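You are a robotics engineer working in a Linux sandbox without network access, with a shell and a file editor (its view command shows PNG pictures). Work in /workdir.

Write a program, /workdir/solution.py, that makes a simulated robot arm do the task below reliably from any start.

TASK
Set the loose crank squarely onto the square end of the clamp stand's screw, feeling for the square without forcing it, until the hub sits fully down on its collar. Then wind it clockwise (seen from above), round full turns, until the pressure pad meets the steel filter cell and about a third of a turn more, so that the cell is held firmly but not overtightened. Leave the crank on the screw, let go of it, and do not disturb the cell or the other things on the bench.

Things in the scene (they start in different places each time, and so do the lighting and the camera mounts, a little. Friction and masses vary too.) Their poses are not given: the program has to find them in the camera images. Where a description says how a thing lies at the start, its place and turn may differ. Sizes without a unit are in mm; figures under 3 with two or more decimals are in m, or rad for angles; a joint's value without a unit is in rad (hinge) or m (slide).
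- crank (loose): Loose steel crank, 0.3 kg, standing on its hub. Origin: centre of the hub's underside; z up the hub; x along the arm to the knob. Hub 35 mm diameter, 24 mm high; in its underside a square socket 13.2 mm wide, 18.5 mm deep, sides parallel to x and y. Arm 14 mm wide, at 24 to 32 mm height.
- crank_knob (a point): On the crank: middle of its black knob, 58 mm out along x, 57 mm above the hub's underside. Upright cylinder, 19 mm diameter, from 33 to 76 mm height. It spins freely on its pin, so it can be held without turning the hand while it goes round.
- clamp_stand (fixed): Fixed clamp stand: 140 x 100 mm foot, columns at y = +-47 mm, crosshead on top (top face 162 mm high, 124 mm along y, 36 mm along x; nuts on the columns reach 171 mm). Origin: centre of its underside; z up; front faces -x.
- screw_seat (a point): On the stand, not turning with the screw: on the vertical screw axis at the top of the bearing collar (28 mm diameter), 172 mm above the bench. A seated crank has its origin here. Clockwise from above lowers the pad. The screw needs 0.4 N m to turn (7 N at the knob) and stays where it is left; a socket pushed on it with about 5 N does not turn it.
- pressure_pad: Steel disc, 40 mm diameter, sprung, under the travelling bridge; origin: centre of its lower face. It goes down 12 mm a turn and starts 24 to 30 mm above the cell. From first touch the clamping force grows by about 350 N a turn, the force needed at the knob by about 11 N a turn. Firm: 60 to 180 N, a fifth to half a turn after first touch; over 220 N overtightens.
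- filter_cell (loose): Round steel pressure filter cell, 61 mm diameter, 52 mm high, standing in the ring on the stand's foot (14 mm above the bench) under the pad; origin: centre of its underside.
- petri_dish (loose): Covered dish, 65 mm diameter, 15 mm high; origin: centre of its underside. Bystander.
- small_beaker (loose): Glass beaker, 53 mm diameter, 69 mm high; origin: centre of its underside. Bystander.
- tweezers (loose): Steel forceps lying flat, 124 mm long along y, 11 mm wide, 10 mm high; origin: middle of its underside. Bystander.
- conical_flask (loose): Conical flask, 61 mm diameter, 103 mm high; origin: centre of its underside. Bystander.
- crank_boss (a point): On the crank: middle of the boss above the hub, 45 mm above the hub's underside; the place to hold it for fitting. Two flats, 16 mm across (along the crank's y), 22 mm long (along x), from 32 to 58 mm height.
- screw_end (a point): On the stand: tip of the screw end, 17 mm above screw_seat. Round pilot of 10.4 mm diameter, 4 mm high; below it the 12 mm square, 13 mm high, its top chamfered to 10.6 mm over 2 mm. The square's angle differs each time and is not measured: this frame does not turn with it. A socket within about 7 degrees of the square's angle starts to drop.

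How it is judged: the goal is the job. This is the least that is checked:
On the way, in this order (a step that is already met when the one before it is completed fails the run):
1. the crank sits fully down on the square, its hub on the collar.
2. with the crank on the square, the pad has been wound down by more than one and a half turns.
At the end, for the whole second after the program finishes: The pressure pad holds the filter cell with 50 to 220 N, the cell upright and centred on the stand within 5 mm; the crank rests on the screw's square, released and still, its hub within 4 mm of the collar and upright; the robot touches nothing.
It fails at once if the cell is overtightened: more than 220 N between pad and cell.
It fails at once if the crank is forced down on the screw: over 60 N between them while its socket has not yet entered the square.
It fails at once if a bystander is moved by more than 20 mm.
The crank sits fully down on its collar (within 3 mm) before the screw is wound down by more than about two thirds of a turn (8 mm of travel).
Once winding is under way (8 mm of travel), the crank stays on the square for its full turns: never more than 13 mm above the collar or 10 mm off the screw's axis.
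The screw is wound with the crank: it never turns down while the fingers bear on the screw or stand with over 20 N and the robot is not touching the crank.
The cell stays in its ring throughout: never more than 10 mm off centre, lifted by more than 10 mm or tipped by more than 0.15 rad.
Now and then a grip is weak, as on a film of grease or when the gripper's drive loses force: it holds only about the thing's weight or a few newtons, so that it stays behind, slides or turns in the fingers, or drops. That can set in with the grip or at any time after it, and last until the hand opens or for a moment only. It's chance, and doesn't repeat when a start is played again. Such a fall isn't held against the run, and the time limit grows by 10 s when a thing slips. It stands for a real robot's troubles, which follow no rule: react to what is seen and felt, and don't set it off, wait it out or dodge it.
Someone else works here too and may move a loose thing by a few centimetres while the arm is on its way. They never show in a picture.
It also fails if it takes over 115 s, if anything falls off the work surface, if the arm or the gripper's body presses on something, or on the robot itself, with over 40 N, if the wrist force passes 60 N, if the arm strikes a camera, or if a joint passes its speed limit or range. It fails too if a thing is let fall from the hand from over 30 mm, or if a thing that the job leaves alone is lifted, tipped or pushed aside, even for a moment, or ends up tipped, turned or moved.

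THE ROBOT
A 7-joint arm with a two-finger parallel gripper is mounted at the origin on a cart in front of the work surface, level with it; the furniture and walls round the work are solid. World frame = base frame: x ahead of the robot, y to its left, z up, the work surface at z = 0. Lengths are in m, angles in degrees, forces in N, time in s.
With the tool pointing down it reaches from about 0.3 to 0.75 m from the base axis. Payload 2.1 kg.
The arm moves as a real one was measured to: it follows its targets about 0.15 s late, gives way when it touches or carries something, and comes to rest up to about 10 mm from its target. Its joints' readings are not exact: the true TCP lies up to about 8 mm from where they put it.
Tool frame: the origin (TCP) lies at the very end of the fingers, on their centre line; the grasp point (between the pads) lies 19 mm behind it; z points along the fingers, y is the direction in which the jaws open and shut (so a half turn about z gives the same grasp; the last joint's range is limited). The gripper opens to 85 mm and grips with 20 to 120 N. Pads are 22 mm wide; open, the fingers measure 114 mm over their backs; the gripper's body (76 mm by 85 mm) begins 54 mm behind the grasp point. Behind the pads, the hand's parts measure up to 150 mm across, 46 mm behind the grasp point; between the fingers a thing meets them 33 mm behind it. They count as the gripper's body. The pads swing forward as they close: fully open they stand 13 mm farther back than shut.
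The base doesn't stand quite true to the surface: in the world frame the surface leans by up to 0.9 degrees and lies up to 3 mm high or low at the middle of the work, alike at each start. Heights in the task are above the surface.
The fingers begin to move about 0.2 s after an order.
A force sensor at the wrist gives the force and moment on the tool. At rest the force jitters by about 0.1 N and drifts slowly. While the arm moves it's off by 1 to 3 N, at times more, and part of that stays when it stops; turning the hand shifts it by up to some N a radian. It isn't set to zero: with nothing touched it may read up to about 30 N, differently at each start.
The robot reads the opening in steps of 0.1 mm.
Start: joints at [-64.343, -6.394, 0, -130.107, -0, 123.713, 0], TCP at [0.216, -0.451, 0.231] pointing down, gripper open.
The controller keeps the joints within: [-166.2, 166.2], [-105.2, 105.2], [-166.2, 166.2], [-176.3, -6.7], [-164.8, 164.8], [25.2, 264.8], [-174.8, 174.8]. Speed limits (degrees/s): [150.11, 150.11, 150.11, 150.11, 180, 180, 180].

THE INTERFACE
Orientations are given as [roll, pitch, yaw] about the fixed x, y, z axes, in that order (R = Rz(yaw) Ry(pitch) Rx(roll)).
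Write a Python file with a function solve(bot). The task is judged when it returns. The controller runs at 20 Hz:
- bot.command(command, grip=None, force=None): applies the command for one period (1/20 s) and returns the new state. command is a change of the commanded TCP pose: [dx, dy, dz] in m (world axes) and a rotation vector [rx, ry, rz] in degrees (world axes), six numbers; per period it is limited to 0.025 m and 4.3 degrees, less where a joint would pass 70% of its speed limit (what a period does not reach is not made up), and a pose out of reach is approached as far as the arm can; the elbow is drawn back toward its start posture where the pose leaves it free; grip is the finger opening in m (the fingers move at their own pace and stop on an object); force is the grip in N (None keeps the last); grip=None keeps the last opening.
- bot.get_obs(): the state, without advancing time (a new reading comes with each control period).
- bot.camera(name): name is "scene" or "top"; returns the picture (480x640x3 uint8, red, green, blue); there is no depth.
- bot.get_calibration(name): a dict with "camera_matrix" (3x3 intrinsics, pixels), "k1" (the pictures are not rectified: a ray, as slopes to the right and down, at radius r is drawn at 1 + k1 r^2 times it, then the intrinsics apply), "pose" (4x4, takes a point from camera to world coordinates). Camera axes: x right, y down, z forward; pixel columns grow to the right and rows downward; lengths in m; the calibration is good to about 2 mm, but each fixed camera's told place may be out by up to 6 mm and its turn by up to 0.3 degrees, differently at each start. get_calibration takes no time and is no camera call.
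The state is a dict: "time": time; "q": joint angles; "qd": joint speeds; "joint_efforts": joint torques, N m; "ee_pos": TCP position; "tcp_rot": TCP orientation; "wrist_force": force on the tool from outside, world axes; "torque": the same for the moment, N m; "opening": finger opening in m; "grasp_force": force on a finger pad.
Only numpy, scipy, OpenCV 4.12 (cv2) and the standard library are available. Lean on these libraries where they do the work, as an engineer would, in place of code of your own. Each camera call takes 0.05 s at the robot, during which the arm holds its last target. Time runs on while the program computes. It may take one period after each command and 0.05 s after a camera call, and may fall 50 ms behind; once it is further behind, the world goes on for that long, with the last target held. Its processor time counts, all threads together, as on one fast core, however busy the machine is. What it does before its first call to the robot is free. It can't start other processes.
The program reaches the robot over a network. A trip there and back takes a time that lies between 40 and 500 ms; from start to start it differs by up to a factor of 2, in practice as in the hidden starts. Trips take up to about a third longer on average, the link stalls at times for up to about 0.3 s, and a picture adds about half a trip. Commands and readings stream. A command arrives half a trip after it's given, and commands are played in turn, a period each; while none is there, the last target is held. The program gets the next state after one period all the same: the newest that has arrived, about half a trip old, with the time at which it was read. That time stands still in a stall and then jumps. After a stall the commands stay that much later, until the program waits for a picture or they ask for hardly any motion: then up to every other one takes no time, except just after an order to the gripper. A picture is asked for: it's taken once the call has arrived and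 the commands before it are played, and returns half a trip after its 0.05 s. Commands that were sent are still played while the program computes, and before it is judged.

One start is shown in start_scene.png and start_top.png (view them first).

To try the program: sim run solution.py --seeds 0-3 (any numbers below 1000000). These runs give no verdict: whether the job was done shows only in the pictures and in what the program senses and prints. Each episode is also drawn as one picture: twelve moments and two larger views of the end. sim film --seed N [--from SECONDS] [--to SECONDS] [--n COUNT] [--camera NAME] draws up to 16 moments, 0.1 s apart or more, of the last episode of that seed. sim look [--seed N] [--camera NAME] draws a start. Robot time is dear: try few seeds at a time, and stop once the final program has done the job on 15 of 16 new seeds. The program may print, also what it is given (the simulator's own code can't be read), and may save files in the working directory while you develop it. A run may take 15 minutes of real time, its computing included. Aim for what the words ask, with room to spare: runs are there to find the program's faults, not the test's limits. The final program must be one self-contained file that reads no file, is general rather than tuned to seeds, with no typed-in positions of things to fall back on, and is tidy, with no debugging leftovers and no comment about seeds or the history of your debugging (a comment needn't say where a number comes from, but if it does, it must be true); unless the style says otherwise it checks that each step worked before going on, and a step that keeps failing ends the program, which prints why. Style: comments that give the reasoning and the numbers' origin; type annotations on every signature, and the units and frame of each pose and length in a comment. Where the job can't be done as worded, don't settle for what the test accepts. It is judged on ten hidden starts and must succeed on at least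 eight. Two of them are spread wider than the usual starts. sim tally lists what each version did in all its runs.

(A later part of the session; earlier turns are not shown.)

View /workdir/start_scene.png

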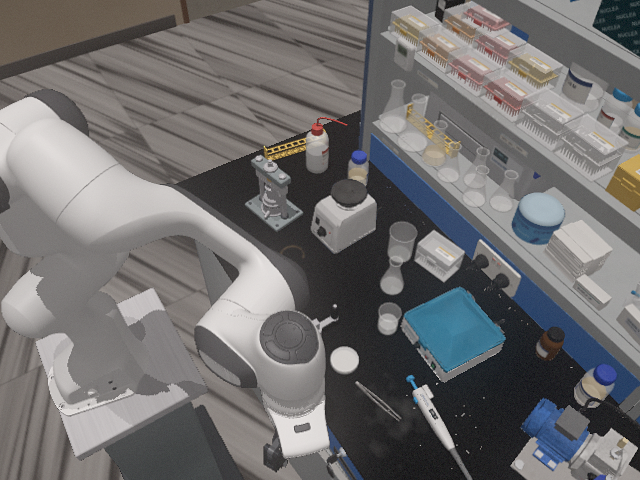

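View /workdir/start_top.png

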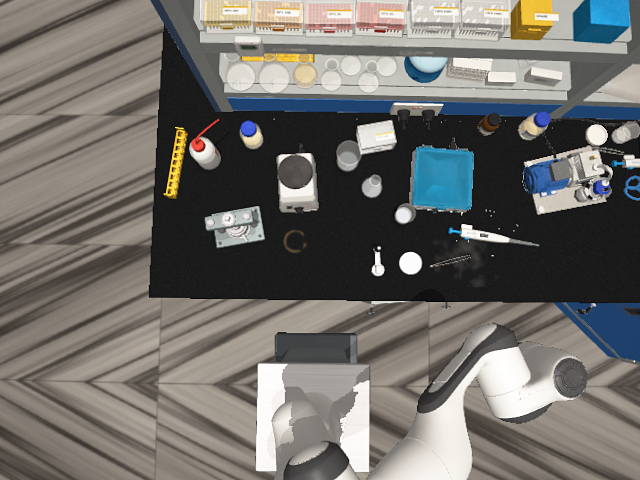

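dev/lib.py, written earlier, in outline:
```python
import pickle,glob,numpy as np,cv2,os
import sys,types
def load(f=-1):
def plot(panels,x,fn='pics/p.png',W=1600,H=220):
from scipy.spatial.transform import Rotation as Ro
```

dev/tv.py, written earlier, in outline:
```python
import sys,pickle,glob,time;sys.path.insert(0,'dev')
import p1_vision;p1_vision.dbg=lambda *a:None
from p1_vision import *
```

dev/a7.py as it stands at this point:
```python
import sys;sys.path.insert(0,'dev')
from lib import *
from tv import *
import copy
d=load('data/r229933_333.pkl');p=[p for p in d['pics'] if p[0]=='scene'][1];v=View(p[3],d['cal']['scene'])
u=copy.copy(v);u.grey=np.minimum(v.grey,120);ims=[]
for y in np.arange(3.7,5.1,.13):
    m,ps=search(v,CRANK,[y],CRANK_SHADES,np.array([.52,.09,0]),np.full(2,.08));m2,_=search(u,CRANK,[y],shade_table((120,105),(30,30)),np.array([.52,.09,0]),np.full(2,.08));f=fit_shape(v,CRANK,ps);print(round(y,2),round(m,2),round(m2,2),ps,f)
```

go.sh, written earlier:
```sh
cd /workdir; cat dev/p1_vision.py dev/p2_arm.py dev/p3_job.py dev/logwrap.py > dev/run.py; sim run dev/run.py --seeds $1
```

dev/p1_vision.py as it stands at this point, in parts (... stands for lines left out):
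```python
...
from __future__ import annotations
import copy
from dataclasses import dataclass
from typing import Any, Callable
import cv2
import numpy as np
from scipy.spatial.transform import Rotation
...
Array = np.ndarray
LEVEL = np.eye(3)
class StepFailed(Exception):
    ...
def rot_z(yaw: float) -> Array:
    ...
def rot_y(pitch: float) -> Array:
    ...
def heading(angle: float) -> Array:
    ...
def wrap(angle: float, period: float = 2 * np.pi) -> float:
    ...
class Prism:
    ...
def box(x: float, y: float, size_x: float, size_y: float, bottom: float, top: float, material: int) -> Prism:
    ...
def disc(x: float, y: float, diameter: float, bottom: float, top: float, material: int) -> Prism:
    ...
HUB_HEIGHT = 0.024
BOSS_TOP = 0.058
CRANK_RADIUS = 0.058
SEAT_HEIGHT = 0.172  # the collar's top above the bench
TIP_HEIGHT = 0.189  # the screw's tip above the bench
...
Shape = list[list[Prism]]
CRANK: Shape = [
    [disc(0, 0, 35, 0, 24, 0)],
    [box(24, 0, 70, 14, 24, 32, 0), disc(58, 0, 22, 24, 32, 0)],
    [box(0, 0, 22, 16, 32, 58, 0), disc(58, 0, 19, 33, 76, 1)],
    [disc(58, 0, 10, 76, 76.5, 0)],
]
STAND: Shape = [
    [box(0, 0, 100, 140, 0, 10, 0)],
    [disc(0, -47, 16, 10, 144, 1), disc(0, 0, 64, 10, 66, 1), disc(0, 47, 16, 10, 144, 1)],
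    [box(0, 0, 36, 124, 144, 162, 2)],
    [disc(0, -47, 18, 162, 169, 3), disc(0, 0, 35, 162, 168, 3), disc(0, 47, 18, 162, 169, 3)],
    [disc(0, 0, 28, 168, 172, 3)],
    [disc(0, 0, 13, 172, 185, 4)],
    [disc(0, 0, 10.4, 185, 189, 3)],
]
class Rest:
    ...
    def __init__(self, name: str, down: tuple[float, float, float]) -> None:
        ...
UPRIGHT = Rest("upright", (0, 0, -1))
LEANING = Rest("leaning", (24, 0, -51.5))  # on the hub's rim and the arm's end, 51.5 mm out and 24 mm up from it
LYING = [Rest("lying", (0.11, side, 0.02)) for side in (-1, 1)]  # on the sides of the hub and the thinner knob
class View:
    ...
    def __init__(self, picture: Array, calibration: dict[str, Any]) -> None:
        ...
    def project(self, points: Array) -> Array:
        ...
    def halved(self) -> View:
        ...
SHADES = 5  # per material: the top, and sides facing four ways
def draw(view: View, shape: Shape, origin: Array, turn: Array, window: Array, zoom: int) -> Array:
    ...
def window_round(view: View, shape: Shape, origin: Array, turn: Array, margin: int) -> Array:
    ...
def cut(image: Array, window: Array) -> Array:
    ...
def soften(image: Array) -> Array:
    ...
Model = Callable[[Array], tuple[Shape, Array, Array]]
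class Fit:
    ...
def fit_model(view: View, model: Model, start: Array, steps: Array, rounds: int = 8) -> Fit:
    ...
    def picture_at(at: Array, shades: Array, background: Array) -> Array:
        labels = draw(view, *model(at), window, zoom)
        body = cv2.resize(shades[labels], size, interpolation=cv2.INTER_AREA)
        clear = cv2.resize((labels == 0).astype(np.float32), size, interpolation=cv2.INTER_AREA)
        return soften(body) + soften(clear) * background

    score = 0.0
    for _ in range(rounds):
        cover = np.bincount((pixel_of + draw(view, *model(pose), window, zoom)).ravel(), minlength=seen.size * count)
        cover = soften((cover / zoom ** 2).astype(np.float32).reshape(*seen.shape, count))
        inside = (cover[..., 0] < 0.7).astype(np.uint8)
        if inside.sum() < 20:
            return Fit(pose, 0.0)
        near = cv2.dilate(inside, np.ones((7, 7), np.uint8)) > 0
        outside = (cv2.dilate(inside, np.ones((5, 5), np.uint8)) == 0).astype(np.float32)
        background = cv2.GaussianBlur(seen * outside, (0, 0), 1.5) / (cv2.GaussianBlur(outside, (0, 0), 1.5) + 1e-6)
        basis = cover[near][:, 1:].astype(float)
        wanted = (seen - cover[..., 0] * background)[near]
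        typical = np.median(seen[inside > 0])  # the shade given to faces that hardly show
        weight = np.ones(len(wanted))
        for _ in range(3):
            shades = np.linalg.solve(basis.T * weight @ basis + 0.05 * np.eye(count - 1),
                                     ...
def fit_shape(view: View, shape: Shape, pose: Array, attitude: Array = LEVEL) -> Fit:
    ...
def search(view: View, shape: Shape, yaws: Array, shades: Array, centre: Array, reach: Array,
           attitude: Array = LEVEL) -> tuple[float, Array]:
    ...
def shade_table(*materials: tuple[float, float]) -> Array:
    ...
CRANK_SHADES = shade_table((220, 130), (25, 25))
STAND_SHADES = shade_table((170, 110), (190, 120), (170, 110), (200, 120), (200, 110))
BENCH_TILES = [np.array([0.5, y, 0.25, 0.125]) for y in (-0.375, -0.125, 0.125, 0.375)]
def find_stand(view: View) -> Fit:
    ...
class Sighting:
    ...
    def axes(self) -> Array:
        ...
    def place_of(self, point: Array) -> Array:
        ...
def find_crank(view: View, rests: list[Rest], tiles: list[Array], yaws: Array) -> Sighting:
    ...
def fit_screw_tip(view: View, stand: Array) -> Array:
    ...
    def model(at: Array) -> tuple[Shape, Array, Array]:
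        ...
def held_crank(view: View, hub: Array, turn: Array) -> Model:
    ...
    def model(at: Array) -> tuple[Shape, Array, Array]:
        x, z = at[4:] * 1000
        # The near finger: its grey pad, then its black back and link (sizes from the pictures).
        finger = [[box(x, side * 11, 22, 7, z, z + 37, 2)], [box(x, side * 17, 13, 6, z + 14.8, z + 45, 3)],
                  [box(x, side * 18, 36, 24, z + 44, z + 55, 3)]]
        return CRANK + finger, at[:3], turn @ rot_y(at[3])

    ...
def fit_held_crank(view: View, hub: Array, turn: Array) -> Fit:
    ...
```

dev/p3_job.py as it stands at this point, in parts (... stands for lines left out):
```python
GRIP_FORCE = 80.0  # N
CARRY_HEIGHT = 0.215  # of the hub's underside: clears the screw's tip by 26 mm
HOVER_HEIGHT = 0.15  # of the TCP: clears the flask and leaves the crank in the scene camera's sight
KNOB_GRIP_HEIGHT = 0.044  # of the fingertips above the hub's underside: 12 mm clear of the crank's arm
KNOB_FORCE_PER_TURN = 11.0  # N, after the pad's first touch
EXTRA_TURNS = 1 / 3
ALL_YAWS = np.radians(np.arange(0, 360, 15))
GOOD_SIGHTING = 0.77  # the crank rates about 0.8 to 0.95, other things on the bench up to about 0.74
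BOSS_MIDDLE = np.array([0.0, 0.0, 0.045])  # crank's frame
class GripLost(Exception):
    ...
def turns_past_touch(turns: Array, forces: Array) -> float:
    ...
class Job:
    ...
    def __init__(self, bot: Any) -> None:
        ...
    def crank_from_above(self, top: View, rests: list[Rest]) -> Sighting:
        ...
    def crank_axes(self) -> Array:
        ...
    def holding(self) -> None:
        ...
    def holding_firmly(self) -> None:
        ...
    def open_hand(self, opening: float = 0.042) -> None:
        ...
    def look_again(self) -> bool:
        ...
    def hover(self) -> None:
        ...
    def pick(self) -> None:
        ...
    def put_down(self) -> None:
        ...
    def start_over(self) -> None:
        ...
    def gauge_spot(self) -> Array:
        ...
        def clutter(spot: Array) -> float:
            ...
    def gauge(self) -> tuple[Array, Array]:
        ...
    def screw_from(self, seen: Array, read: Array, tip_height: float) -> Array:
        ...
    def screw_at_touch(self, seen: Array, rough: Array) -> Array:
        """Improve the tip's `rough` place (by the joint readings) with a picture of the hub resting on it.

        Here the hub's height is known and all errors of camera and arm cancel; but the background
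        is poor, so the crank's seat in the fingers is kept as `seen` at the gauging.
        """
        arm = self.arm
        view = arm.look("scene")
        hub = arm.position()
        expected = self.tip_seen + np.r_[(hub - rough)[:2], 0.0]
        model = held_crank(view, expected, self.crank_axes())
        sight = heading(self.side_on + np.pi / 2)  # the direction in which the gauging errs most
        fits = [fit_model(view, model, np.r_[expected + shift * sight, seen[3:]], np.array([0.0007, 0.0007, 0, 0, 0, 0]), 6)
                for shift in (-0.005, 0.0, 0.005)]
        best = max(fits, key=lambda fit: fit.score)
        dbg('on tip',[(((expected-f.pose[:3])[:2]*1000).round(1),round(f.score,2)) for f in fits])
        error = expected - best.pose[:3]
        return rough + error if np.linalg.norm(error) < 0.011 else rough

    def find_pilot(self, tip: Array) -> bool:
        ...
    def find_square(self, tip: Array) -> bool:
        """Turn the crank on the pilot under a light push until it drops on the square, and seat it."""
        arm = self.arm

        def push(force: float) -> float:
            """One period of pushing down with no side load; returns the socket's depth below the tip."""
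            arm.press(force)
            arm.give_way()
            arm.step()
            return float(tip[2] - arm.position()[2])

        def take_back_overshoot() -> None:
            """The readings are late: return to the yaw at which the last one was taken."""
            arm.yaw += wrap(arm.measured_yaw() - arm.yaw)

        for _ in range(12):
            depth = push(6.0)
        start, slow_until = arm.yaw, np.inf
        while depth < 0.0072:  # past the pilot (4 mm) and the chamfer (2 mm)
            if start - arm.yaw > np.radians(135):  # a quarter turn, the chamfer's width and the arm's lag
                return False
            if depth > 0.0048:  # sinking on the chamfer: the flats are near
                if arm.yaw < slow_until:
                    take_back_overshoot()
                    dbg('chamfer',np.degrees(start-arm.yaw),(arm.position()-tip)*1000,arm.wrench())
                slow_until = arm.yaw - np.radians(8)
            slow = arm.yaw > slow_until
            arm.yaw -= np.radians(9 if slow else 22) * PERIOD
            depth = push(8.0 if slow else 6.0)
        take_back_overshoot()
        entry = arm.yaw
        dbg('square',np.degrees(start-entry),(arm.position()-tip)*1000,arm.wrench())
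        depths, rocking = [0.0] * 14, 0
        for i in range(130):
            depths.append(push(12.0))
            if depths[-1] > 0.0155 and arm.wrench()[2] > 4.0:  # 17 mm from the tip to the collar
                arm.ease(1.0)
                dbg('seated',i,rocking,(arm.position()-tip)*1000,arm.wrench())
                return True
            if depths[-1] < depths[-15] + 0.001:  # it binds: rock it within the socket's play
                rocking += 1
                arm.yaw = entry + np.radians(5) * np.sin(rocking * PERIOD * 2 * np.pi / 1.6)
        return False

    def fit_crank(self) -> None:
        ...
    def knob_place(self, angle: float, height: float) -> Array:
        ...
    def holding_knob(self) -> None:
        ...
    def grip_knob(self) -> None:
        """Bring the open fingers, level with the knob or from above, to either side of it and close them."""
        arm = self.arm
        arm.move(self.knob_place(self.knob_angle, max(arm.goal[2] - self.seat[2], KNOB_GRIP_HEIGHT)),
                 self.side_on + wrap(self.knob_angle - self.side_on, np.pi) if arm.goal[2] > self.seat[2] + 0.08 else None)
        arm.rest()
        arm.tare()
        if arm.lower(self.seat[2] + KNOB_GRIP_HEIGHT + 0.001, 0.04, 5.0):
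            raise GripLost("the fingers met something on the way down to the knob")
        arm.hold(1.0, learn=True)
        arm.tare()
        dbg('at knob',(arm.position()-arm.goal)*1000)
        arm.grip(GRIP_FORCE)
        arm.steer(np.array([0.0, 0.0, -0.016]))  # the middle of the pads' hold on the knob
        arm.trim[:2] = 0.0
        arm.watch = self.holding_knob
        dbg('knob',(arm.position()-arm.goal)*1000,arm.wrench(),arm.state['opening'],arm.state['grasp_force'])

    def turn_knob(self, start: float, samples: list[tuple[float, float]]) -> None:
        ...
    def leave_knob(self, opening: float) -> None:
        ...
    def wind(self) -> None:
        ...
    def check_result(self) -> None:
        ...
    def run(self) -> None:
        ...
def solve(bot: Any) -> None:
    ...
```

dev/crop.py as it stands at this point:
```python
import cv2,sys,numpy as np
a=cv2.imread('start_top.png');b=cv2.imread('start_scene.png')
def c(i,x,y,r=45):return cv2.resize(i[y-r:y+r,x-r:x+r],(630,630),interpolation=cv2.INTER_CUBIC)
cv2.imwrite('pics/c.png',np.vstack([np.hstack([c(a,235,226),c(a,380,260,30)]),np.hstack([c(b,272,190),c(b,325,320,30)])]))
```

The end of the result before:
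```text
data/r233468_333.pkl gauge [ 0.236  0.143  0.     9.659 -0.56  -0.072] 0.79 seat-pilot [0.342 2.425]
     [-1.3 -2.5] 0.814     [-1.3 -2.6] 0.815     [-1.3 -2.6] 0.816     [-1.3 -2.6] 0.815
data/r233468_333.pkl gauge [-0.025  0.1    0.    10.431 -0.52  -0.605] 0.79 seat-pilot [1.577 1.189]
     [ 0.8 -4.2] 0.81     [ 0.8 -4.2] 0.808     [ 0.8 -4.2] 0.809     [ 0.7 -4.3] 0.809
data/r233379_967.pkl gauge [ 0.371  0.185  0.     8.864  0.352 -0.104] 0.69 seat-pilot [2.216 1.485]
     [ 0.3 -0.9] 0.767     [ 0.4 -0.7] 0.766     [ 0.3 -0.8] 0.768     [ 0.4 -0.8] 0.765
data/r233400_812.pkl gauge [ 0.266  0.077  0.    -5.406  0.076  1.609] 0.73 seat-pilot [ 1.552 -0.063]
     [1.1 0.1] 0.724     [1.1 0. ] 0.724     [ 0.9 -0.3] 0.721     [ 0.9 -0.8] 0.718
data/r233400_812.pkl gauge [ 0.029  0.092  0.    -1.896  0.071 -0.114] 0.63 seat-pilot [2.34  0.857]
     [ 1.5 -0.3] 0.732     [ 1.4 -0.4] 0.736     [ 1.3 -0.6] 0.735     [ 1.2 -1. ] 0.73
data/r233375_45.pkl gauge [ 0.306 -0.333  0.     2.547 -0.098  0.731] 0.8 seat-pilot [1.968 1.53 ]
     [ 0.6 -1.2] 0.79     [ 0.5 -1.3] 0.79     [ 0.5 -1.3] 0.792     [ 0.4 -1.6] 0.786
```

```bash
cd /workdir; python3 - <<'E'
s=open('dev/p1_vision.py').read()
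s=s.replace('''        finger = [[box(x, side * 11, 22, 7, z, z + 37, 2)], [box(x, side * 17, 13, 6, z + 14.8, z + 45, 3)],
                  [box(x, side * 18, 36, 24, z + 44, z + 55, 3)]]''','''        finger = [[box(x, side * 11, 22, 7, z, z + 37, 0)], [box(x, side * 17, 13, 6, z + 14.8, z + 45, 1)],
                  [box(x, side * 18, 27, 24, z + 46, z + 55, 1)]]''')
open('dev/p1_vision.py','w').write(s)
s=open('dev/p3_job.py').read()
s=s.replace("np.array([0.0007, 0.0007, 0, 0, 0, 0]), 6)\n                for shift in (-0.005, 0.0, 0.005)]","np.array([0.0007, 0.0007, 0, 0, 0, 0]), 10)\n                for shift in (-0.004, 0.003)]")
a=s.index("        def take_back_overshoot");b=s.index("        depths, rocking =")
s=s[:a]+'''        def yaw_as_read() -> float:
            """The readings are late: this is the yaw at which the last one was taken, not wrapped."""
            return arm.yaw + wrap(arm.measured_yaw() - arm.yaw)

        for _ in range(14):
            depth = push(9.0)
        # Anticlockwise is where the last joint has room for two quarter turns. The push has to
        # carry the socket past the chamfer at once, though the arm loses 1.2 N per millimetre it sinks.
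        start, sweep_from = arm.yaw, -np.inf
        while depth < 0.0072:  # past the pilot (4 mm) and the chamfer (2 mm)
            if arm.yaw - start > np.radians(185):
                return False
            if depth > 0.0049 and arm.yaw > sweep_from + np.radians(65):
                # It has sunk on the chamfer, so the flats are close by: sweep over them again, slowly.
                sweep_from = arm.yaw = yaw_as_read() - np.radians(9)
                dbg('chamfer',np.degrees(yaw_as_read()-start),(arm.position()-tip)*1000,arm.wrench())
            slow = arm.yaw < sweep_from + np.radians(25)
            arm.yaw += np.radians(9 if slow else 18) * PERIOD
            depth = push(11.0 if slow else 9.0)
        entry = arm.yaw = yaw_as_read()
        dbg('square',np.degrees(entry-start),(arm.position()-tip)*1000,arm.wrench())
'''+s[b:]
s=s.replace('''        arm.move(self.knob_place(self.knob_angle, max(arm.goal[2] - self.seat[2], KNOB_GRIP_HEIGHT)),
                 self.side_on + wrap(self.knob_angle - self.side_on, np.pi) if arm.goal[2] > self.seat[2] + 0.08 else None)
''','''        height, yaw = max(arm.goal[2] - self.seat[2], KNOB_GRIP_HEIGHT), arm.yaw
        if height > 0.08:  # above the knob: turn the jaws along its circle, where its place is least sure
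            middle = np.arctan2(self.seat[1], self.seat[0])  # the yaw at which the last joint is mid-range
            yaw = middle + wrap(self.knob_angle - middle, np.pi)
        arm.move(self.knob_place(self.knob_angle, height), yaw)
''')
s=s.replace('''        for _ in range(3):
            seen, read = self.gauge()''','''        for _ in range(3):
            seen, read = self.gauge()''')
open('dev/p3_job.py','w').write(s)
E
bash dev/go.sh 3-10 > data/out1.txt 2>&1; grep -v -E "sight|survey|held|hub top|gripped|at knob| knob |relaxed|drawn" data/out1.txt | cut -c1-170
```

```text
seed 3: ran (65.52 s, 3.41 s of it while the program computed)
  peaks (forces smoothed over 0.04 s; joint_speed as a share of its limit): {'wrist_N': 11.93, 'joint_speed': 0.42}; upsets: ['crank was moved 25 mm at 4.4 s']
  printed:
    20.0 gauge Fit(pose=array([ 0.5405,  0.0535,  0.2102,  0.0125, -0.0023,  0.025 ]), score=0.7226874733717047) [0.5523 0.0638 0.2102] [-0.232   0.1857 -2.6391  0.0752  
    24.3 on tip [(array([0.9, 2.9]), 0.76), (array([0.8, 2.9]), 0.75)]
    24.3 touch [0.5236 0.2732 0.1972] [0.5184 0.2719 0.1972] [-0.591  -0.8053  5.1103 -0.0043  0.3067  0.0091]
    27.1 pilot 44 [-0.6892  1.2571 -4.0058] [ 0.6694  0.0063  4.3726  0.2937 -0.1162  0.0009]
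    31.3 chamfer 54.52301422608198 [ 0.7692  0.0703 -4.9345] [ 0.8136 -0.7956  5.5674  0.0971 -0.2461 -0.0212]
    33.7 square 61.61224468128243 [ 0.7321  0.2256 -7.5723] [ 1.743   0.1946  5.6428  0.3401 -0.3973 -0.0058]
    35.4 seated 26 4 [  1.2281   0.906  -16.7921] [-0.7466 -1.9813  9.8986 -0.4519  0.2876  0.0441]
    60.4 wound 2.4084329828401536 0.31929673569979544 11.535424921052797 [0.5197 0.2728 0.1804] 3.8543516379203195 [ 2.6537 -0.2142  0.2976  0.0051  0.0088 -0.0092]
    64.0 final 0.13157223165035248 [-0.0056 -0.0058  0.      0.1745] Fit(pose=array([  0.5105,   0.2623,   0.172 , -11.1043]), score=0.789064905133801)
    /workdir/data/r233772_343.pkl
seed 4: ran (78.23 s, 2.52 s of it while the program computed)
  peaks (forces smoothed over 0.04 s; joint_speed as a share of its limit): {'wrist_N': 16.37, 'joint_speed': 0.47}
  printed:
    17.6 gauge Fit(pose=array([ 0.5282,  0.033 ,  0.2108,  0.011 , -0.0057,  0.0267]), score=0.6280874517906374) [0.5379 0.0433 0.2108] [-1.1841 -0.8425 -2.2401  0.0332  
    22.3 on tip [(array([1.1, 2.8]), 0.55), (array([1. , 2.5]), 0.53)]
    22.3 touch [0.5321 0.2262 0.1916] [0.5312 0.2304 0.1917] [-1.9523 -0.5918  5.2376 -0.0797  0.5972 -0.0131]
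    37.9 gauge Fit(pose=array([ 0.5309,  0.0504,  0.2084,  0.0275, -0.0061,  0.025 ]), score=0.7847843403327425) [0.545  0.0552 0.2084] [ 0.0422 -0.3347 -0.2104 -0.0416 -
    42.0 on tip [(array([1., 2.]), 0.53), (array([1., 2.]), 0.53)]
    42.0 touch [0.5372 0.2343 0.198 ] [0.5294 0.224  0.1979] [-0.0435  0.1531  3.499   0.0853  0.0271 -0.006 ]
    44.9 pilot 45 [-1.194   1.6765 -4.0939] [ 2.5041 -0.8179  2.4912 -0.1597 -0.7897 -0.0125]
    47.1 chamfer 17.75265285860221 [-0.3294  1.622  -4.9128] [ 0.6585 -0.9066  8.0446 -0.2092 -0.0651 -0.0436]
    47.3 square 21.403214475811893 [ 0.4246  2.1616 -7.6653] [ 2.0415 -0.2398  3.5941  0.0995 -0.6281 -0.0354]
    48.7 seated 19 3 [  0.889    2.3513 -16.9695] [-0.8472 -0.8895  7.4588 -0.1928  0.2716 -0.0373]
    73.1 wound 2.348090868136178 0.31941699993470635 11.812078168770066 [0.5303 0.2264 0.181 ] -0.0319013120545959 [-7.2609 -1.1195 -2.6508  0.0075  0.2554 -0.0388]
    76.8 final 0.5071391463279724 [0.0034 0.0066 0.     0.1745] Fit(pose=array([  0.519 ,   0.2278,   0.172 , -14.578 ]), score=0.5283755589968331)
    /workdir/data/r233792_851.pkl
seed 5: ran (59.45 s, 1.49 s of it while the program computed)
  peaks (forces smoothed over 0.04 s; joint_speed as a share of its limit): {'wrist_N': 12.01, 'joint_speed': 0.31}
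  printed:
    16.6 gauge Fit(pose=array([ 0.527 ,  0.038 ,  0.2109,  0.0135, -0.001 ,  0.0239]), score=0.6885125492532362) [0.537  0.0479 0.2109] [-0.7563 -0.5083 -2.3499  0.0016  
    20.7 on tip [(array([-0.3,  1.5]), 0.66), (array([-0.3,  1.6]), 0.66)]
    20.7 touch [0.5079 0.2158 0.1985] [0.5006 0.2127 0.1985] [-0.7034 -0.74    5.3403 -0.1207  0.1979  0.0025]
    23.4 pilot 42 [-0.2171  0.666  -3.9528] [ 0.0891  1.6632  2.5821  0.6166 -0.1028 -0.0082]
    24.9 chamfer 4.553918456212866 [ 0.1683  1.0803 -5.3442] [ 1.9854 -0.5154  1.8622  0.0315 -0.7088  0.0406]
    25.0 square 6.318329339575219 [ 0.5974  1.1703 -7.7675] [ 1.391  -0.3119  3.8057 -0.0379 -0.4995  0.0313]
    26.2 seated 17 0 [  0.8598   1.1715 -16.8325] [-0.7239 -0.3311  5.4077 -0.0008  0.0796  0.0594]
    54.4 wound 2.7750331321762567 0.32726745320484785 11.63113044349256 [0.5015 0.2139 0.1817] 2.8445825866433085 [ 1.2458 -9.175  -1.638  -0.5777 -0.0939  0.0852]
    57.9 final 0.4289894104003906 [ 0.0021 -0.0014  0.      0.1745] Fit(pose=array([  0.4976,   0.2127,   0.172 , -14.3251]), score=0.671715758007815)
    /workdir/data/r233765_170.pkl
seed 6: ran (65.18 s, 2.15 s of it while the program computed)
  peaks (forces smoothed over 0.04 s; joint_speed as a share of its limit): {'wrist_N': 11.83, 'joint_speed': 0.48}
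  printed:
    17.1 gauge Fit(pose=array([ 0.5126,  0.099 ,  0.2105, -0.0071,  0.003 ,  0.0251]), score=0.8267339424000012) [0.5157 0.104  0.2105] [ 0.9672  0.9155 -2.5962  0.088  -
    21.8 on tip [(array([1.1, 2.1]), 0.8), (array([1.1, 2.1]), 0.8)]
    21.8 touch [0.4641 0.3091 0.1965] [0.4599 0.3077 0.1965] [-0.1845 -0.6466  5.5322 -0.0218  0.1049 -0.018 ]
    24.5 pilot 42 [-0.7214  0.8623 -3.6208] [ 0.1904 -1.3328  5.5238 -0.2087 -0.0396 -0.012 ]
    28.7 chamfer 53.40809284561571 [ 0.878   1.4715 -5.7694] [-0.4762 -0.9657  7.5635  0.0365 -0.064   0.1672]
    30.6 square 56.0563483840176 [ 0.6308  1.379  -8.3153] [ 1.238  -0.0453  3.7189  0.3993 -0.5997  0.2417]
    35.3 seated 86 39 [  0.702    1.6633 -16.766 ] [-1.9916 -2.668  14.1443 -0.5387  0.384   0.1804]
    60.1 wound 2.4251579284155707 0.3187053069402411 11.765607696877781 [0.4606 0.3094 0.1797] 3.836655561361993 [-5.5522  8.8249  1.0876  0.2241  0.2152 -0.1875]
    63.7 final 0.4720225930213928 [0.0017 0.0035 0.     0.1745] Fit(pose=array([  0.4566,   0.3116,   0.172 , -11.2333]), score=0.6701630450849135)
    /workdir/data/r233801_385.pkl
seed 7: stopped at 115.01 s: out of time (115.01 s, 12.36 s of it while the program computed)
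  peaks (forces smoothed over 0.04 s; joint_speed as a share of its limit): {'wrist_N': 8.34, 'joint_speed': 0.52}
  printed:
    31.5 gauge Fit(pose=array([ 0.7284,  0.0664,  0.2108,  0.01  , -0.0104,  0.0232]), score=0.595322010095308) [0.6945 0.1057 0.2108] [ 0.8901  0.3849 -2.684   0.0485 -0
    41.7 gauge Fit(pose=array([0.7324, 0.0815, 0.2106, 0.0195, 0.0035, 0.0226]), score=0.4776324308065468) [0.7004 0.1086 0.2106] [ 0.455  -0.7113 -0.1308 -0.0688  0.1085
    Fitting: the crank sits badly in the fingers; starting over.
    41.7 LOST the crank sits badly in the fingers
    73.5 gauge Fit(pose=array([ 0.7255,  0.0669,  0.2108, -0.0083, -0.0114,  0.0254]), score=0.6098318352015111) [0.6946 0.105  0.2108] [ 0.6942  0.0154 -3.3015  0.0428 -
    83.8 gauge Fit(pose=array([ 0.737 ,  0.0824,  0.2106,  0.0481, -0.0054,  0.0192]), score=0.4695811529442072) [0.7006 0.108  0.2106] [ 0.1514 -0.7133 -0.1644 -0.0521  
    Fitting: the crank sits badly in the fingers; starting over.
    83.8 LOST the crank sits badly in the fingers
    113.8 gauge Fit(pose=array([ 0.7252,  0.0668,  0.2108, -0.0147, -0.0117,  0.0247]), score=0.6092933547156744) [0.6948 0.1041 0.2108] [ 0.8748 -0.0311 -2.9991  0.0604 
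    /workdir/data/r234027_203.pkl
seed 8: ran (65.88 s, 4.31 s of it while the program computed)
  peaks (forces smoothed over 0.04 s; joint_speed as a share of its limit): {'wrist_N': 12.24, 'joint_speed': 0.36}; upsets: ['crank was moved 16 mm at 6.8 s']
  printed:
    21.7 gauge Fit(pose=array([ 0.6897,  0.0901,  0.2104, -0.0202,  0.0005,  0.0253]), score=0.803313723163104) [0.6967 0.1019 0.2104] [ 1.0688 -0.733  -3.2621  0.0135  0
    25.5 on tip [(array([1.5, 3.3]), 0.58), (array([0.8, 2.3]), 0.56)]
    25.5 touch [0.6317 0.2293 0.1976] [0.6229 0.2284 0.1976] [ 0.3301 -1.1707  5.1874 -0.2712  0.1368  0.0092]
    27.5 pilot 26 [-1.2354 -2.6843 -4.1529] [0.3309 0.9721 4.4785 0.4052 0.0548 0.0094]
    29.3 chamfer 9.919629450071726 [-0.6626 -2.2899 -5.0082] [ 1.0273 -1.7525  7.7346 -0.4462 -0.1366  0.0055]
    30.9 square 9.886066154325523 [-0.0109 -1.9066 -7.2808] [ 1.4148 -1.1018  8.657  -0.1495 -0.1757  0.0143]
    33.1 seated 35 12 [  0.2256  -1.3176 -15.8496] [ 1.466  -0.3916  7.8981 -0.0074 -0.139   0.144 ]
    60.5 wound 2.724897848531499 0.3183672030909484 12.2822298915627 [0.6231 0.2271 0.1817] 2.8460751916511 [ 1.2901  0.1708  6.1179  0.1181  0.0665 -0.0143]
    64.4 final 0.37413832545280457 [ 0.0023 -0.0014  0.      0.1745] Fit(pose=array([  0.6224,   0.2214,   0.172 , -13.9867]), score=0.5988720423577023)
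    /workdir/data/r233939_13.pkl
seed 9: ran (80.38 s, 2.2 s of it while the program computed)
  peaks (forces smoothed over 0.04 s; joint_speed as a share of its limit): {'wrist_N': 11.92, 'joint_speed': 0.29}; upsets: ['crank was moved 22 mm at 5.6 s']
  printed:
    Fitting: the grip has gone weak; starting over.
    16.4 LOST the grip has gone weak
    35.4 gauge Fit(pose=array([ 0.5512,  0.0678,  0.2092,  0.0119, -0.0011,  0.0252]), score=0.7846924494970442) [0.5617 0.0682 0.2092] [ 0.411  -0.5651 -2.5304 -0.0688 -
    40.3 on tip [(array([-0.2,  0.6]), 0.75), (array([-0.3,  0.7]), 0.75)]
    40.3 touch [0.5313 0.2685 0.1972] [0.5214 0.2642 0.1971] [-1.5497  0.1906  6.6718 -0.0006  0.4694 -0.003 ]
    43.3 pilot 47 [ 2.4194  0.1579 -3.9192] [ 0.0085  2.0605  4.6674  0.5887  0.0051 -0.0118]
    46.0 chamfer 25.929012312354395 [ 2.1397  1.0294 -5.2801] [ 0.1138  1.2705  2.1792  0.335   0.0359 -0.0093]
    46.1 square 28.367468447055092 [ 0.6527  1.1653 -9.4362] [ 0.5761  1.1886  0.8053  0.2854 -0.3584 -0.0093]
    47.5 seated 20 0 [  0.8958   1.1489 -16.7688] [-1.1059  0.4045  6.9396  0.0467  0.2133 -0.0074]
    75.1 wound 2.7761882730257237 0.3200447549334399 11.586397459436935 [0.5223 0.2654 0.1804] 3.2277772242529266 [-4.1349 -1.743  -5.613  -0.0086 -0.0897  0.0767]
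    78.9 final 0.34788206219673157 [0.004  0.002  0.     0.1745] Fit(pose=array([  0.5186,   0.2736,   0.172 , -13.9054]), score=0.5929742765155077)
    /workdir/data/r233972_381.pkl
seed 10: ran (59.12 s, 1.82 s of it while the program computed)
  peaks (forces smoothed over 0.04 s; joint_speed as a share of its limit): {'wrist_N': 11.8, 'joint_speed': 0.33}
  printed:
    16.9 gauge Fit(pose=array([ 0.5304,  0.0586,  0.2098,  0.0045, -0.0051,  0.0237]), score=0.8315895349624955) [0.5294 0.0615 0.2098] [ 0.0592 -1.0877 -2.9765 -0.1745  
    20.9 on tip [(array([-0.3, -0.1]), 0.56), (array([-0.6, -0.6]), 0.57)]
    20.9 touch [0.5378 0.264  0.1984] [0.5304 0.2581 0.1984] [-0.5091 -0.3894  4.6041  0.0032  0.1702 -0.0037]
    23.6 pilot 41 [ 0.2485  3.1701 -4.0155] [ 0.659   0.3963  3.9891  0.3098 -0.2083  0.0034]
    25.7 chamfer 16.923867529267927 [ 0.6492  3.4365 -4.9335] [-0.364  -1.4573  8.8075 -0.3816  0.0945  0.0791]
    25.8 square 19.98275707245036 [ 1.378   3.5223 -8.2577] [ 3.4734  0.3626  1.287   0.1853 -0.9462  0.1315]
    27.5 seated 26 0 [  1.8896   3.6588 -16.9672] [-0.1987 -0.1178  7.3186  0.0415  0.0613  0.1027]
    54.0 wound 2.573059290967723 0.31880448974174586 11.594546903903739 [0.5323 0.2618 0.1815] -0.10655930981894657 [ 2.6155 12.0218  7.3525 -0.3942  0.2933 -0.239 ]
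    57.6 final 0.3817981481552124 [0.     0.     0.     0.1745] Fit(pose=array([  0.5352,   0.27  ,   0.172 , -16.0043]), score=0.5909203406754377)
    /workdir/data/r233941_241.pkl
8 run
```

```bash
cd /workdir; sed -n '/^seed 7/,/^seed 8/p' data/out1.txt | cut -c1-170 | head -50;  sed -n '/^seed 4/,/^seed 5/p' data/out1.txt | cut -c1-170 | head -14; sed -n '/^seed 9/,/^seed 10/p' data/out1.txt | cut -c1-170 | head -18
cat > dev/a10.py <<'E'
import sys;sys.path.insert(0,'dev')
from lib import *
from tv import *
ims=[]
for f in sys.argv[1:]:
    d=load(f)
    for p in [p for p in d['pics'] if p[0]=='scene'][1:5]:
        v=View(p[3],d['cal']['scene']);u=v.project(p[2]['ee_pos']-[0,0,.04]).round().astype(int).clip(60,400);ims.append(cv2.resize(p[3][u[1]-60:u[1]+60,u[0]-60:u[0]+60,::-1],(480,480),interpolation=cv2.INTER_CUBIC))
cv2.imwrite('pics/c.png',np.vstack([np.hstack(ims[i:i+4]) for i in range(0,len(ims),4)]))
E
python3 dev/a10.py data/r234027_203.pkl data/r233792_851.pkl
```

View /workdir/pics/c.png

```text
seed 7: stopped at 115.01 s: out of time (115.01 s, 12.36 s of it while the program computed)
  peaks (forces smoothed over 0.04 s; joint_speed as a share of its limit): {'wrist_N': 8.34, 'joint_speed': 0.52}
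  printed:
    2.5   sight [ 0.5709 -0.1669  0.      4.0579] upright 0.96 0.97
    2.5 survey Fit(pose=array([ 0.6182,  0.3106,  0.    , -0.1859]), score=0.8610920387143797) Fit(pose=array([ 0.6134,  0.3059,  0.    , -0.1942]), score=0.7370736863438
    7.2   sight [ 0.566  -0.1638  0.      4.0779] upright 0.76 0.82
    7.7   sight [ 0.5654 -0.1651  0.      4.2355] upright 0.69 0.6
    7.8   sight [ 0.5659 -0.1639  0.      3.8823] upright 0.72 0.7
    7.9   sight [ 0.6369 -0.2326  0.     -0.0112] upright 0.65 0.74
    8.0   sight [ 0.6189 -0.1105  0.      0.9959] upright 0.61 0.81
    8.4   sight [ 0.6368 -0.2338  0.0075  0.801 ] leaning 0.66 0.81
    8.5   sight [ 0.6366 -0.234   0.0075  0.8478] leaning 0.66 0.81
    8.6   sight [ 0.6182 -0.1198  0.0075  1.9818] leaning 0.62 0.77
    8.8   sight [ 0.5724 -0.1654  0.0075  3.4652] leaning 0.58 0.57
    10.4   sight [ 0.5663 -0.1637  0.      4.0756] upright 0.74 0.78
    10.8   sight [ 0.5663 -0.1635  0.      3.9121] upright 0.73 0.72
    10.8   sight [ 0.5662 -0.1639  0.      4.0773] upright 0.73 0.78
    10.9   sight [ 0.6373 -0.2323  0.     -0.0037] upright 0.65 0.75
    11.0   sight [ 0.638  -0.2315  0.      0.9186] upright 0.64 0.81
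    11.3   sight [ 0.6368 -0.2338  0.0075  0.7998] leaning 0.67 0.81
    11.4   sight [ 0.6369 -0.2339  0.0075  0.8478] leaning 0.66 0.82
    11.4   sight [ 0.6179 -0.1199  0.0075  1.9237] leaning 0.61 0.76
    11.4   sight [ 0.5917 -0.1013  0.0075  5.9587] leaning 0.6 0.66
    16.8   sight [ 0.5709 -0.1669  0.      4.0584] upright 0.96 0.96
    26.1 hub top [ 0.5687 -0.1699  0.0364] [-1.1818  0.4359  5.4216  0.0618  0.3133 -0.0098]
    26.7 gripped [ 0.5698 -0.1705  0.0124] [-0.1636 -0.1522  1.3665 -0.0724  0.0481  0.0057] 0.014497000000000001 80.72129487991333
    31.3 held [0.39, 0.29, 0.22, 0.25, 0.33]
    31.5 gauge Fit(pose=array([ 0.7284,  0.0664,  0.2108,  0.01  , -0.0104,  0.0232]), score=0.595322010095308) [0.6945 0.1057 0.2108] [ 0.8901  0.3849 -2.684   0.0485 -0
    41.5 held [0.41, 0.27, 0.24, 0.29, 0.34]
    41.7 gauge Fit(pose=array([0.7324, 0.0815, 0.2106, 0.0195, 0.0035, 0.0226]), score=0.4776324308065468) [0.7004 0.1086 0.2106] [ 0.455  -0.7113 -0.1308 -0.0688  0.1085
    Fitting: the crank sits badly in the fingers; starting over.
    41.7 LOST the crank sits badly in the fingers
    51.1   sight [ 0.6185 -0.1155  0.      4.0917] upright 0.61 0.8
    51.5   sight [ 0.6369 -0.2326  0.     -0.0097] upright 0.65 0.74
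    51.6   sight [ 0.6213 -0.1104  0.      1.0253] upright 0.64 0.86
    51.7   sight [ 0.6199 -0.1109  0.      3.0708] upright 0.65 0.76
    51.8   sight [ 0.6199 -0.1108  0.      3.0727] upright 0.64 0.76
    52.1   sight [ 0.6162 -0.1203  0.0075  1.301 ] leaning 0.67 0.83
    52.3   sight [ 0.6365 -0.2338  0.0075  0.7998] leaning 0.67 0.82
    52.4   sight [ 0.6227 -0.1221  0.0075  2.27  ] leaning 0.62 0.69
    52.5   sight [ 0.6223 -0.1111  0.0075  3.8685] leaning 0.58 0.76
    58.6   sight [ 0.5768 -0.1509  0.      4.0238] upright 0.95 0.96
    68.2 hub top [ 0.5746 -0.154   0.0363] [-1.2532  0.048   4.7252  0.0467  0.3005 -0.012 ]
    68.8 gripped [ 0.5758 -0.1547  0.0122] [-1.3889 -0.0527  6.8733  0.0115  0.2878 -0.007 ] 0.014497000000000001 81.1248528957367
    73.3 held [0.36, 0.27, 0.21, 0.26, 0.32]
    73.5 gauge Fit(pose=array([ 0.7255,  0.0669,  0.2108, -0.0083, -0.0114,  0.0254]), score=0.6098318352015111) [0.6946 0.105  0.2108] [ 0.6942  0.0154 -3.3015  0.0428 -
    83.6 held [0.41, 0.25, 0.26, 0.27, 0.35]
    83.8 gauge Fit(pose=array([ 0.737 ,  0.0824,  0.2106,  0.0481, -0.0054,  0.0192]), score=0.4695811529442072) [0.7006 0.108  0.2106] [ 0.1514 -0.7133 -0.1644 -0.0521  
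    Fitting: the crank sits badly in the fingers; starting over.
    83.8 LOST the crank sits badly in the fingers
seed 4: ran (78.23 s, 2.52 s of it while the program computed)
  peaks (forces smoothed over 0.04 s; joint_speed as a share of its limit): {'wrist_N': 16.37, 'joint_speed': 0.47}
  printed:
    2.6   sight [ 0.4629 -0.1     0.      0.8955] upright 0.96 0.97
    2.6 survey Fit(pose=array([ 0.5197,  0.2252,  0.    , -0.2991]), score=0.8977306453670207) Fit(pose=array([ 0.5171,  0.2236,  0.    , -0.2924]), score=0.8371306033023
    7.5   sight [ 0.4637 -0.1     0.      0.8901] upright 0.89 0.84
    12.6 hub top [ 0.4619 -0.1015  0.0351] [-1.1562 -0.3328  6.5874 -0.0639  0.3353 -0.0148]
    13.2 gripped [ 0.4627 -0.1018  0.0111] [-0.7163 -0.449   5.0458 -0.0992  0.1443 -0.0043] 0.014364 80.3015961867095
    17.4 held [0.63, 0.43, 0.31, 0.29, 0.21]
    17.6 gauge Fit(pose=array([ 0.5282,  0.033 ,  0.2108,  0.011 , -0.0057,  0.0267]), score=0.6280874517906374) [0.5379 0.0433 0.2108] [-1.1841 -0.8425 -2.2401  0.0332  
    22.3 on tip [(array([1.1, 2.8]), 0.55), (array([1. , 2.5]), 0.53)]
    22.3 touch [0.5321 0.2262 0.1916] [0.5312 0.2304 0.1917] [-1.9523 -0.5918  5.2376 -0.0797  0.5972 -0.0131]
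    37.7 held [0.66, 0.51, 0.36, 0.19, 0.16]
    37.9 gauge Fit(pose=array([ 0.5309,  0.0504,  0.2084,  0.0275, -0.0061,  0.025 ]), score=0.7847843403327425) [0.545  0.0552 0.2084] [ 0.0422 -0.3347 -0.2104 -0.0416 -
seed 9: ran (80.38 s, 2.2 s of it while the program computed)
  peaks (forces smoothed over 0.04 s; joint_speed as a share of its limit): {'wrist_N': 11.92, 'joint_speed': 0.29}; upsets: ['crank was moved 22 mm at 5.6 s']
  printed:
    2.5   sight [ 0.6013 -0.1788  0.      3.1528] upright 0.92 0.92
    2.5 survey Fit(pose=array([0.5272, 0.2656, 0.    , 0.194 ]), score=0.8610854704532186) Fit(pose=array([0.5175, 0.2703, 0.    , 0.1857]), score=0.7950090678556476) [0.
    7.2   sight [ 0.5747 -0.1846  0.      3.1527] upright 0.9 0.86
    8.8   sight [ 0.5746 -0.1846  0.      3.1513] upright 0.91 0.85
    13.9 hub top [ 0.5797 -0.187   0.0367] [-1.3141  0.4736  7.1363  0.037   0.4954 -0.0082]
    14.5 gripped [ 0.5808 -0.1878  0.0128] [ 0.0739 -0.2982  2.5338 -0.1459  0.1496 -0.0086] 0.014497000000000001 80.21884202957153
    Fitting: the grip has gone weak; starting over.
    16.4 LOST the grip has gone weak
    23.8   sight [ 0.5716 -0.1764  0.      3.1424] upright 0.92 0.86
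    25.1   sight [ 0.5716 -0.1764  0.      3.1412] upright 0.91 0.86
    30.1 hub top [ 0.5768 -0.1791  0.0366] [-1.5545 -0.4057  6.6612 -0.1298  0.4998 -0.0058]
    30.7 gripped [ 0.578  -0.1792  0.0127] [ 0.2906 -0.3755  2.3564 -0.1072  0.1081  0.0014] 0.014497000000000001 79.90368604660034
    35.2 held [0.69, 0.5, 0.34, 0.31, 0.31]
    35.4 gauge Fit(pose=array([ 0.5512,  0.0678,  0.2092,  0.0119, -0.0011,  0.0252]), score=0.7846924494970442) [0.5617 0.0682 0.2092] [ 0.411  -0.5651 -2.5304 -0.0688 -
    40.3 on tip [(array([-0.2,  0.6]), 0.75), (array([-0.3,  0.7]), 0.75)]
```

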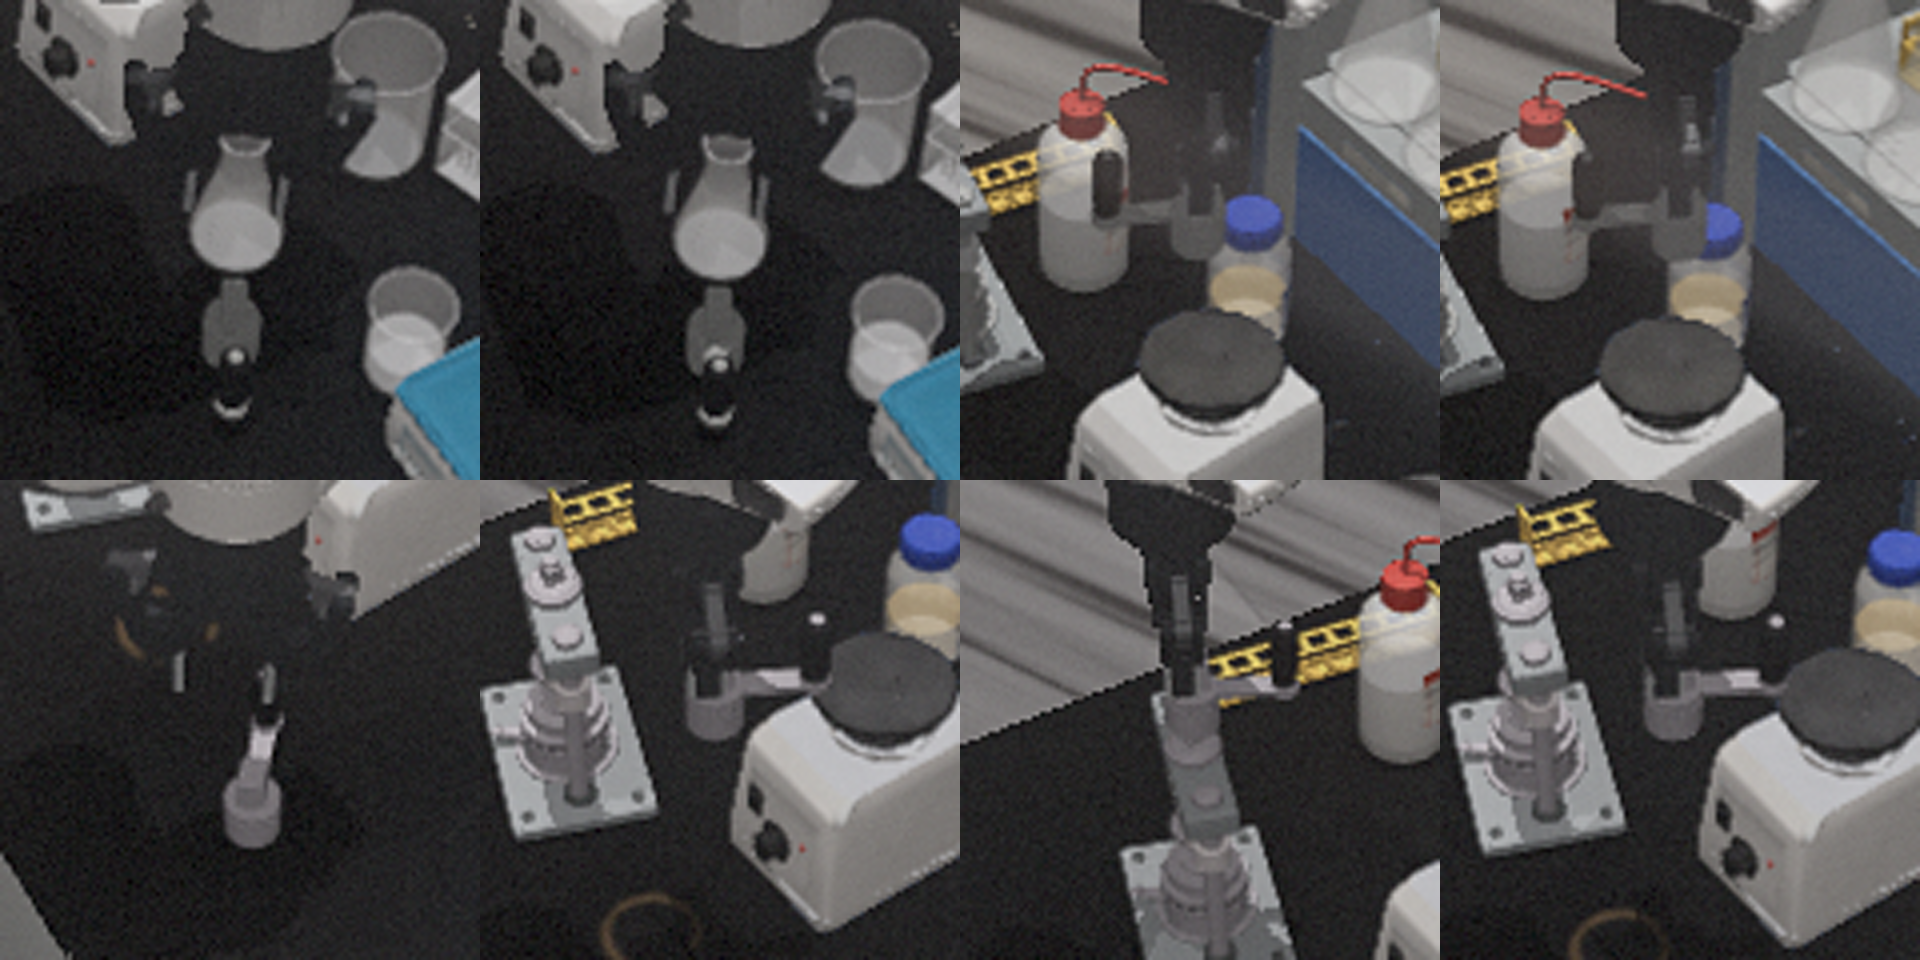

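```bash
cd /workdir; cat > dev/a7.py <<'E'
import sys;sys.path.insert(0,'dev')
from lib import *
from tv import *
import copy
from multiprocessing import Pool
def one(f):
    d=load(f);S=[(k,a) for k,a in d['notes'] if a[0]=='hub top']
    if not S:return ''
    p=[p for p in d['pics'] if p[0]=='scene' and p[1]<S[0][0]][-1];v=View(p[3],d['cal']['scene']);c=S[0][1][1];y=np.radians(p[2]['tcp_rot'][2]);out=[]
    for g,sh in((v.grey,CRANK_SHADES),(v.grey,shade_table((180,135),(25,25))),(np.log(v.grey+15)*50,shade_table((180,150),(25,25))),(np.minimum(v.grey,110),shade_table((120,105),(30,30)))):
        u=copy.copy(v);u.grey=g.astype(np.float32)
        m,ps=search(u,CRANK,y+np.radians([-3,0,3,177,180,183]),sh,np.r_[c[:2],0],np.full(2,.02))
        fl=search(u,CRANK,ps[3]+np.radians(np.arange(30,331,30)),sh,np.r_[c[:2],0],np.full(2,.07))[0]
        out+=[m,m-fl]
    return np.array(out)
R=[r for r in Pool(4).map(one,sorted(glob.glob('data/r2[23][379]*'))) if len(r)];R=np.array(R);print(R.round(2));print(R.mean(0),R.min(0))
E
OPENBLAS_NUM_THREADS=1 python3 dev/a7.py
```

```text
[[0.88 0.13 0.9  0.13 0.91 0.14 0.94 0.15]
 [0.91 0.24 0.9  0.24 0.93 0.22 0.95 0.21]
 [0.91 0.22 0.89 0.18 0.91 0.17 0.94 0.16]
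 [0.91 0.17 0.94 0.19 0.92 0.2  0.95 0.2 ]
 [0.9  0.18 0.9  0.17 0.89 0.18 0.88 0.22]
 [0.78 0.04 0.79 0.03 0.8  0.02 0.82 0.02]
 [0.9  0.2  0.9  0.2  0.91 0.2  0.92 0.19]
 [0.9  0.17 0.9  0.16 0.89 0.18 0.88 0.22]
 [0.88 0.2  0.89 0.19 0.9  0.17 0.92 0.19]
 [0.77 0.05 0.78 0.04 0.79 0.03 0.8  0.03]
 [0.86 0.08 0.87 0.1  0.85 0.09 0.87 0.1 ]
 [0.82 0.06 0.84 0.07 0.86 0.1  0.89 0.1 ]
 [0.87 0.14 0.87 0.14 0.89 0.12 0.91 0.1 ]
 [0.91 0.14 0.93 0.15 0.92 0.16 0.93 0.17]
 [0.85 0.13 0.87 0.15 0.87 0.13 0.89 0.14]
 [0.88 0.21 0.88 0.19 0.91 0.18 0.93 0.17]
 [0.9  0.2  0.9  0.2  0.92 0.22 0.94 0.24]]
[0.872 0.15  0.879 0.149 0.887 0.147 0.903 0.154] [0.768 0.043 0.78  0.028 0.793 0.021 0.8   0.025]
```

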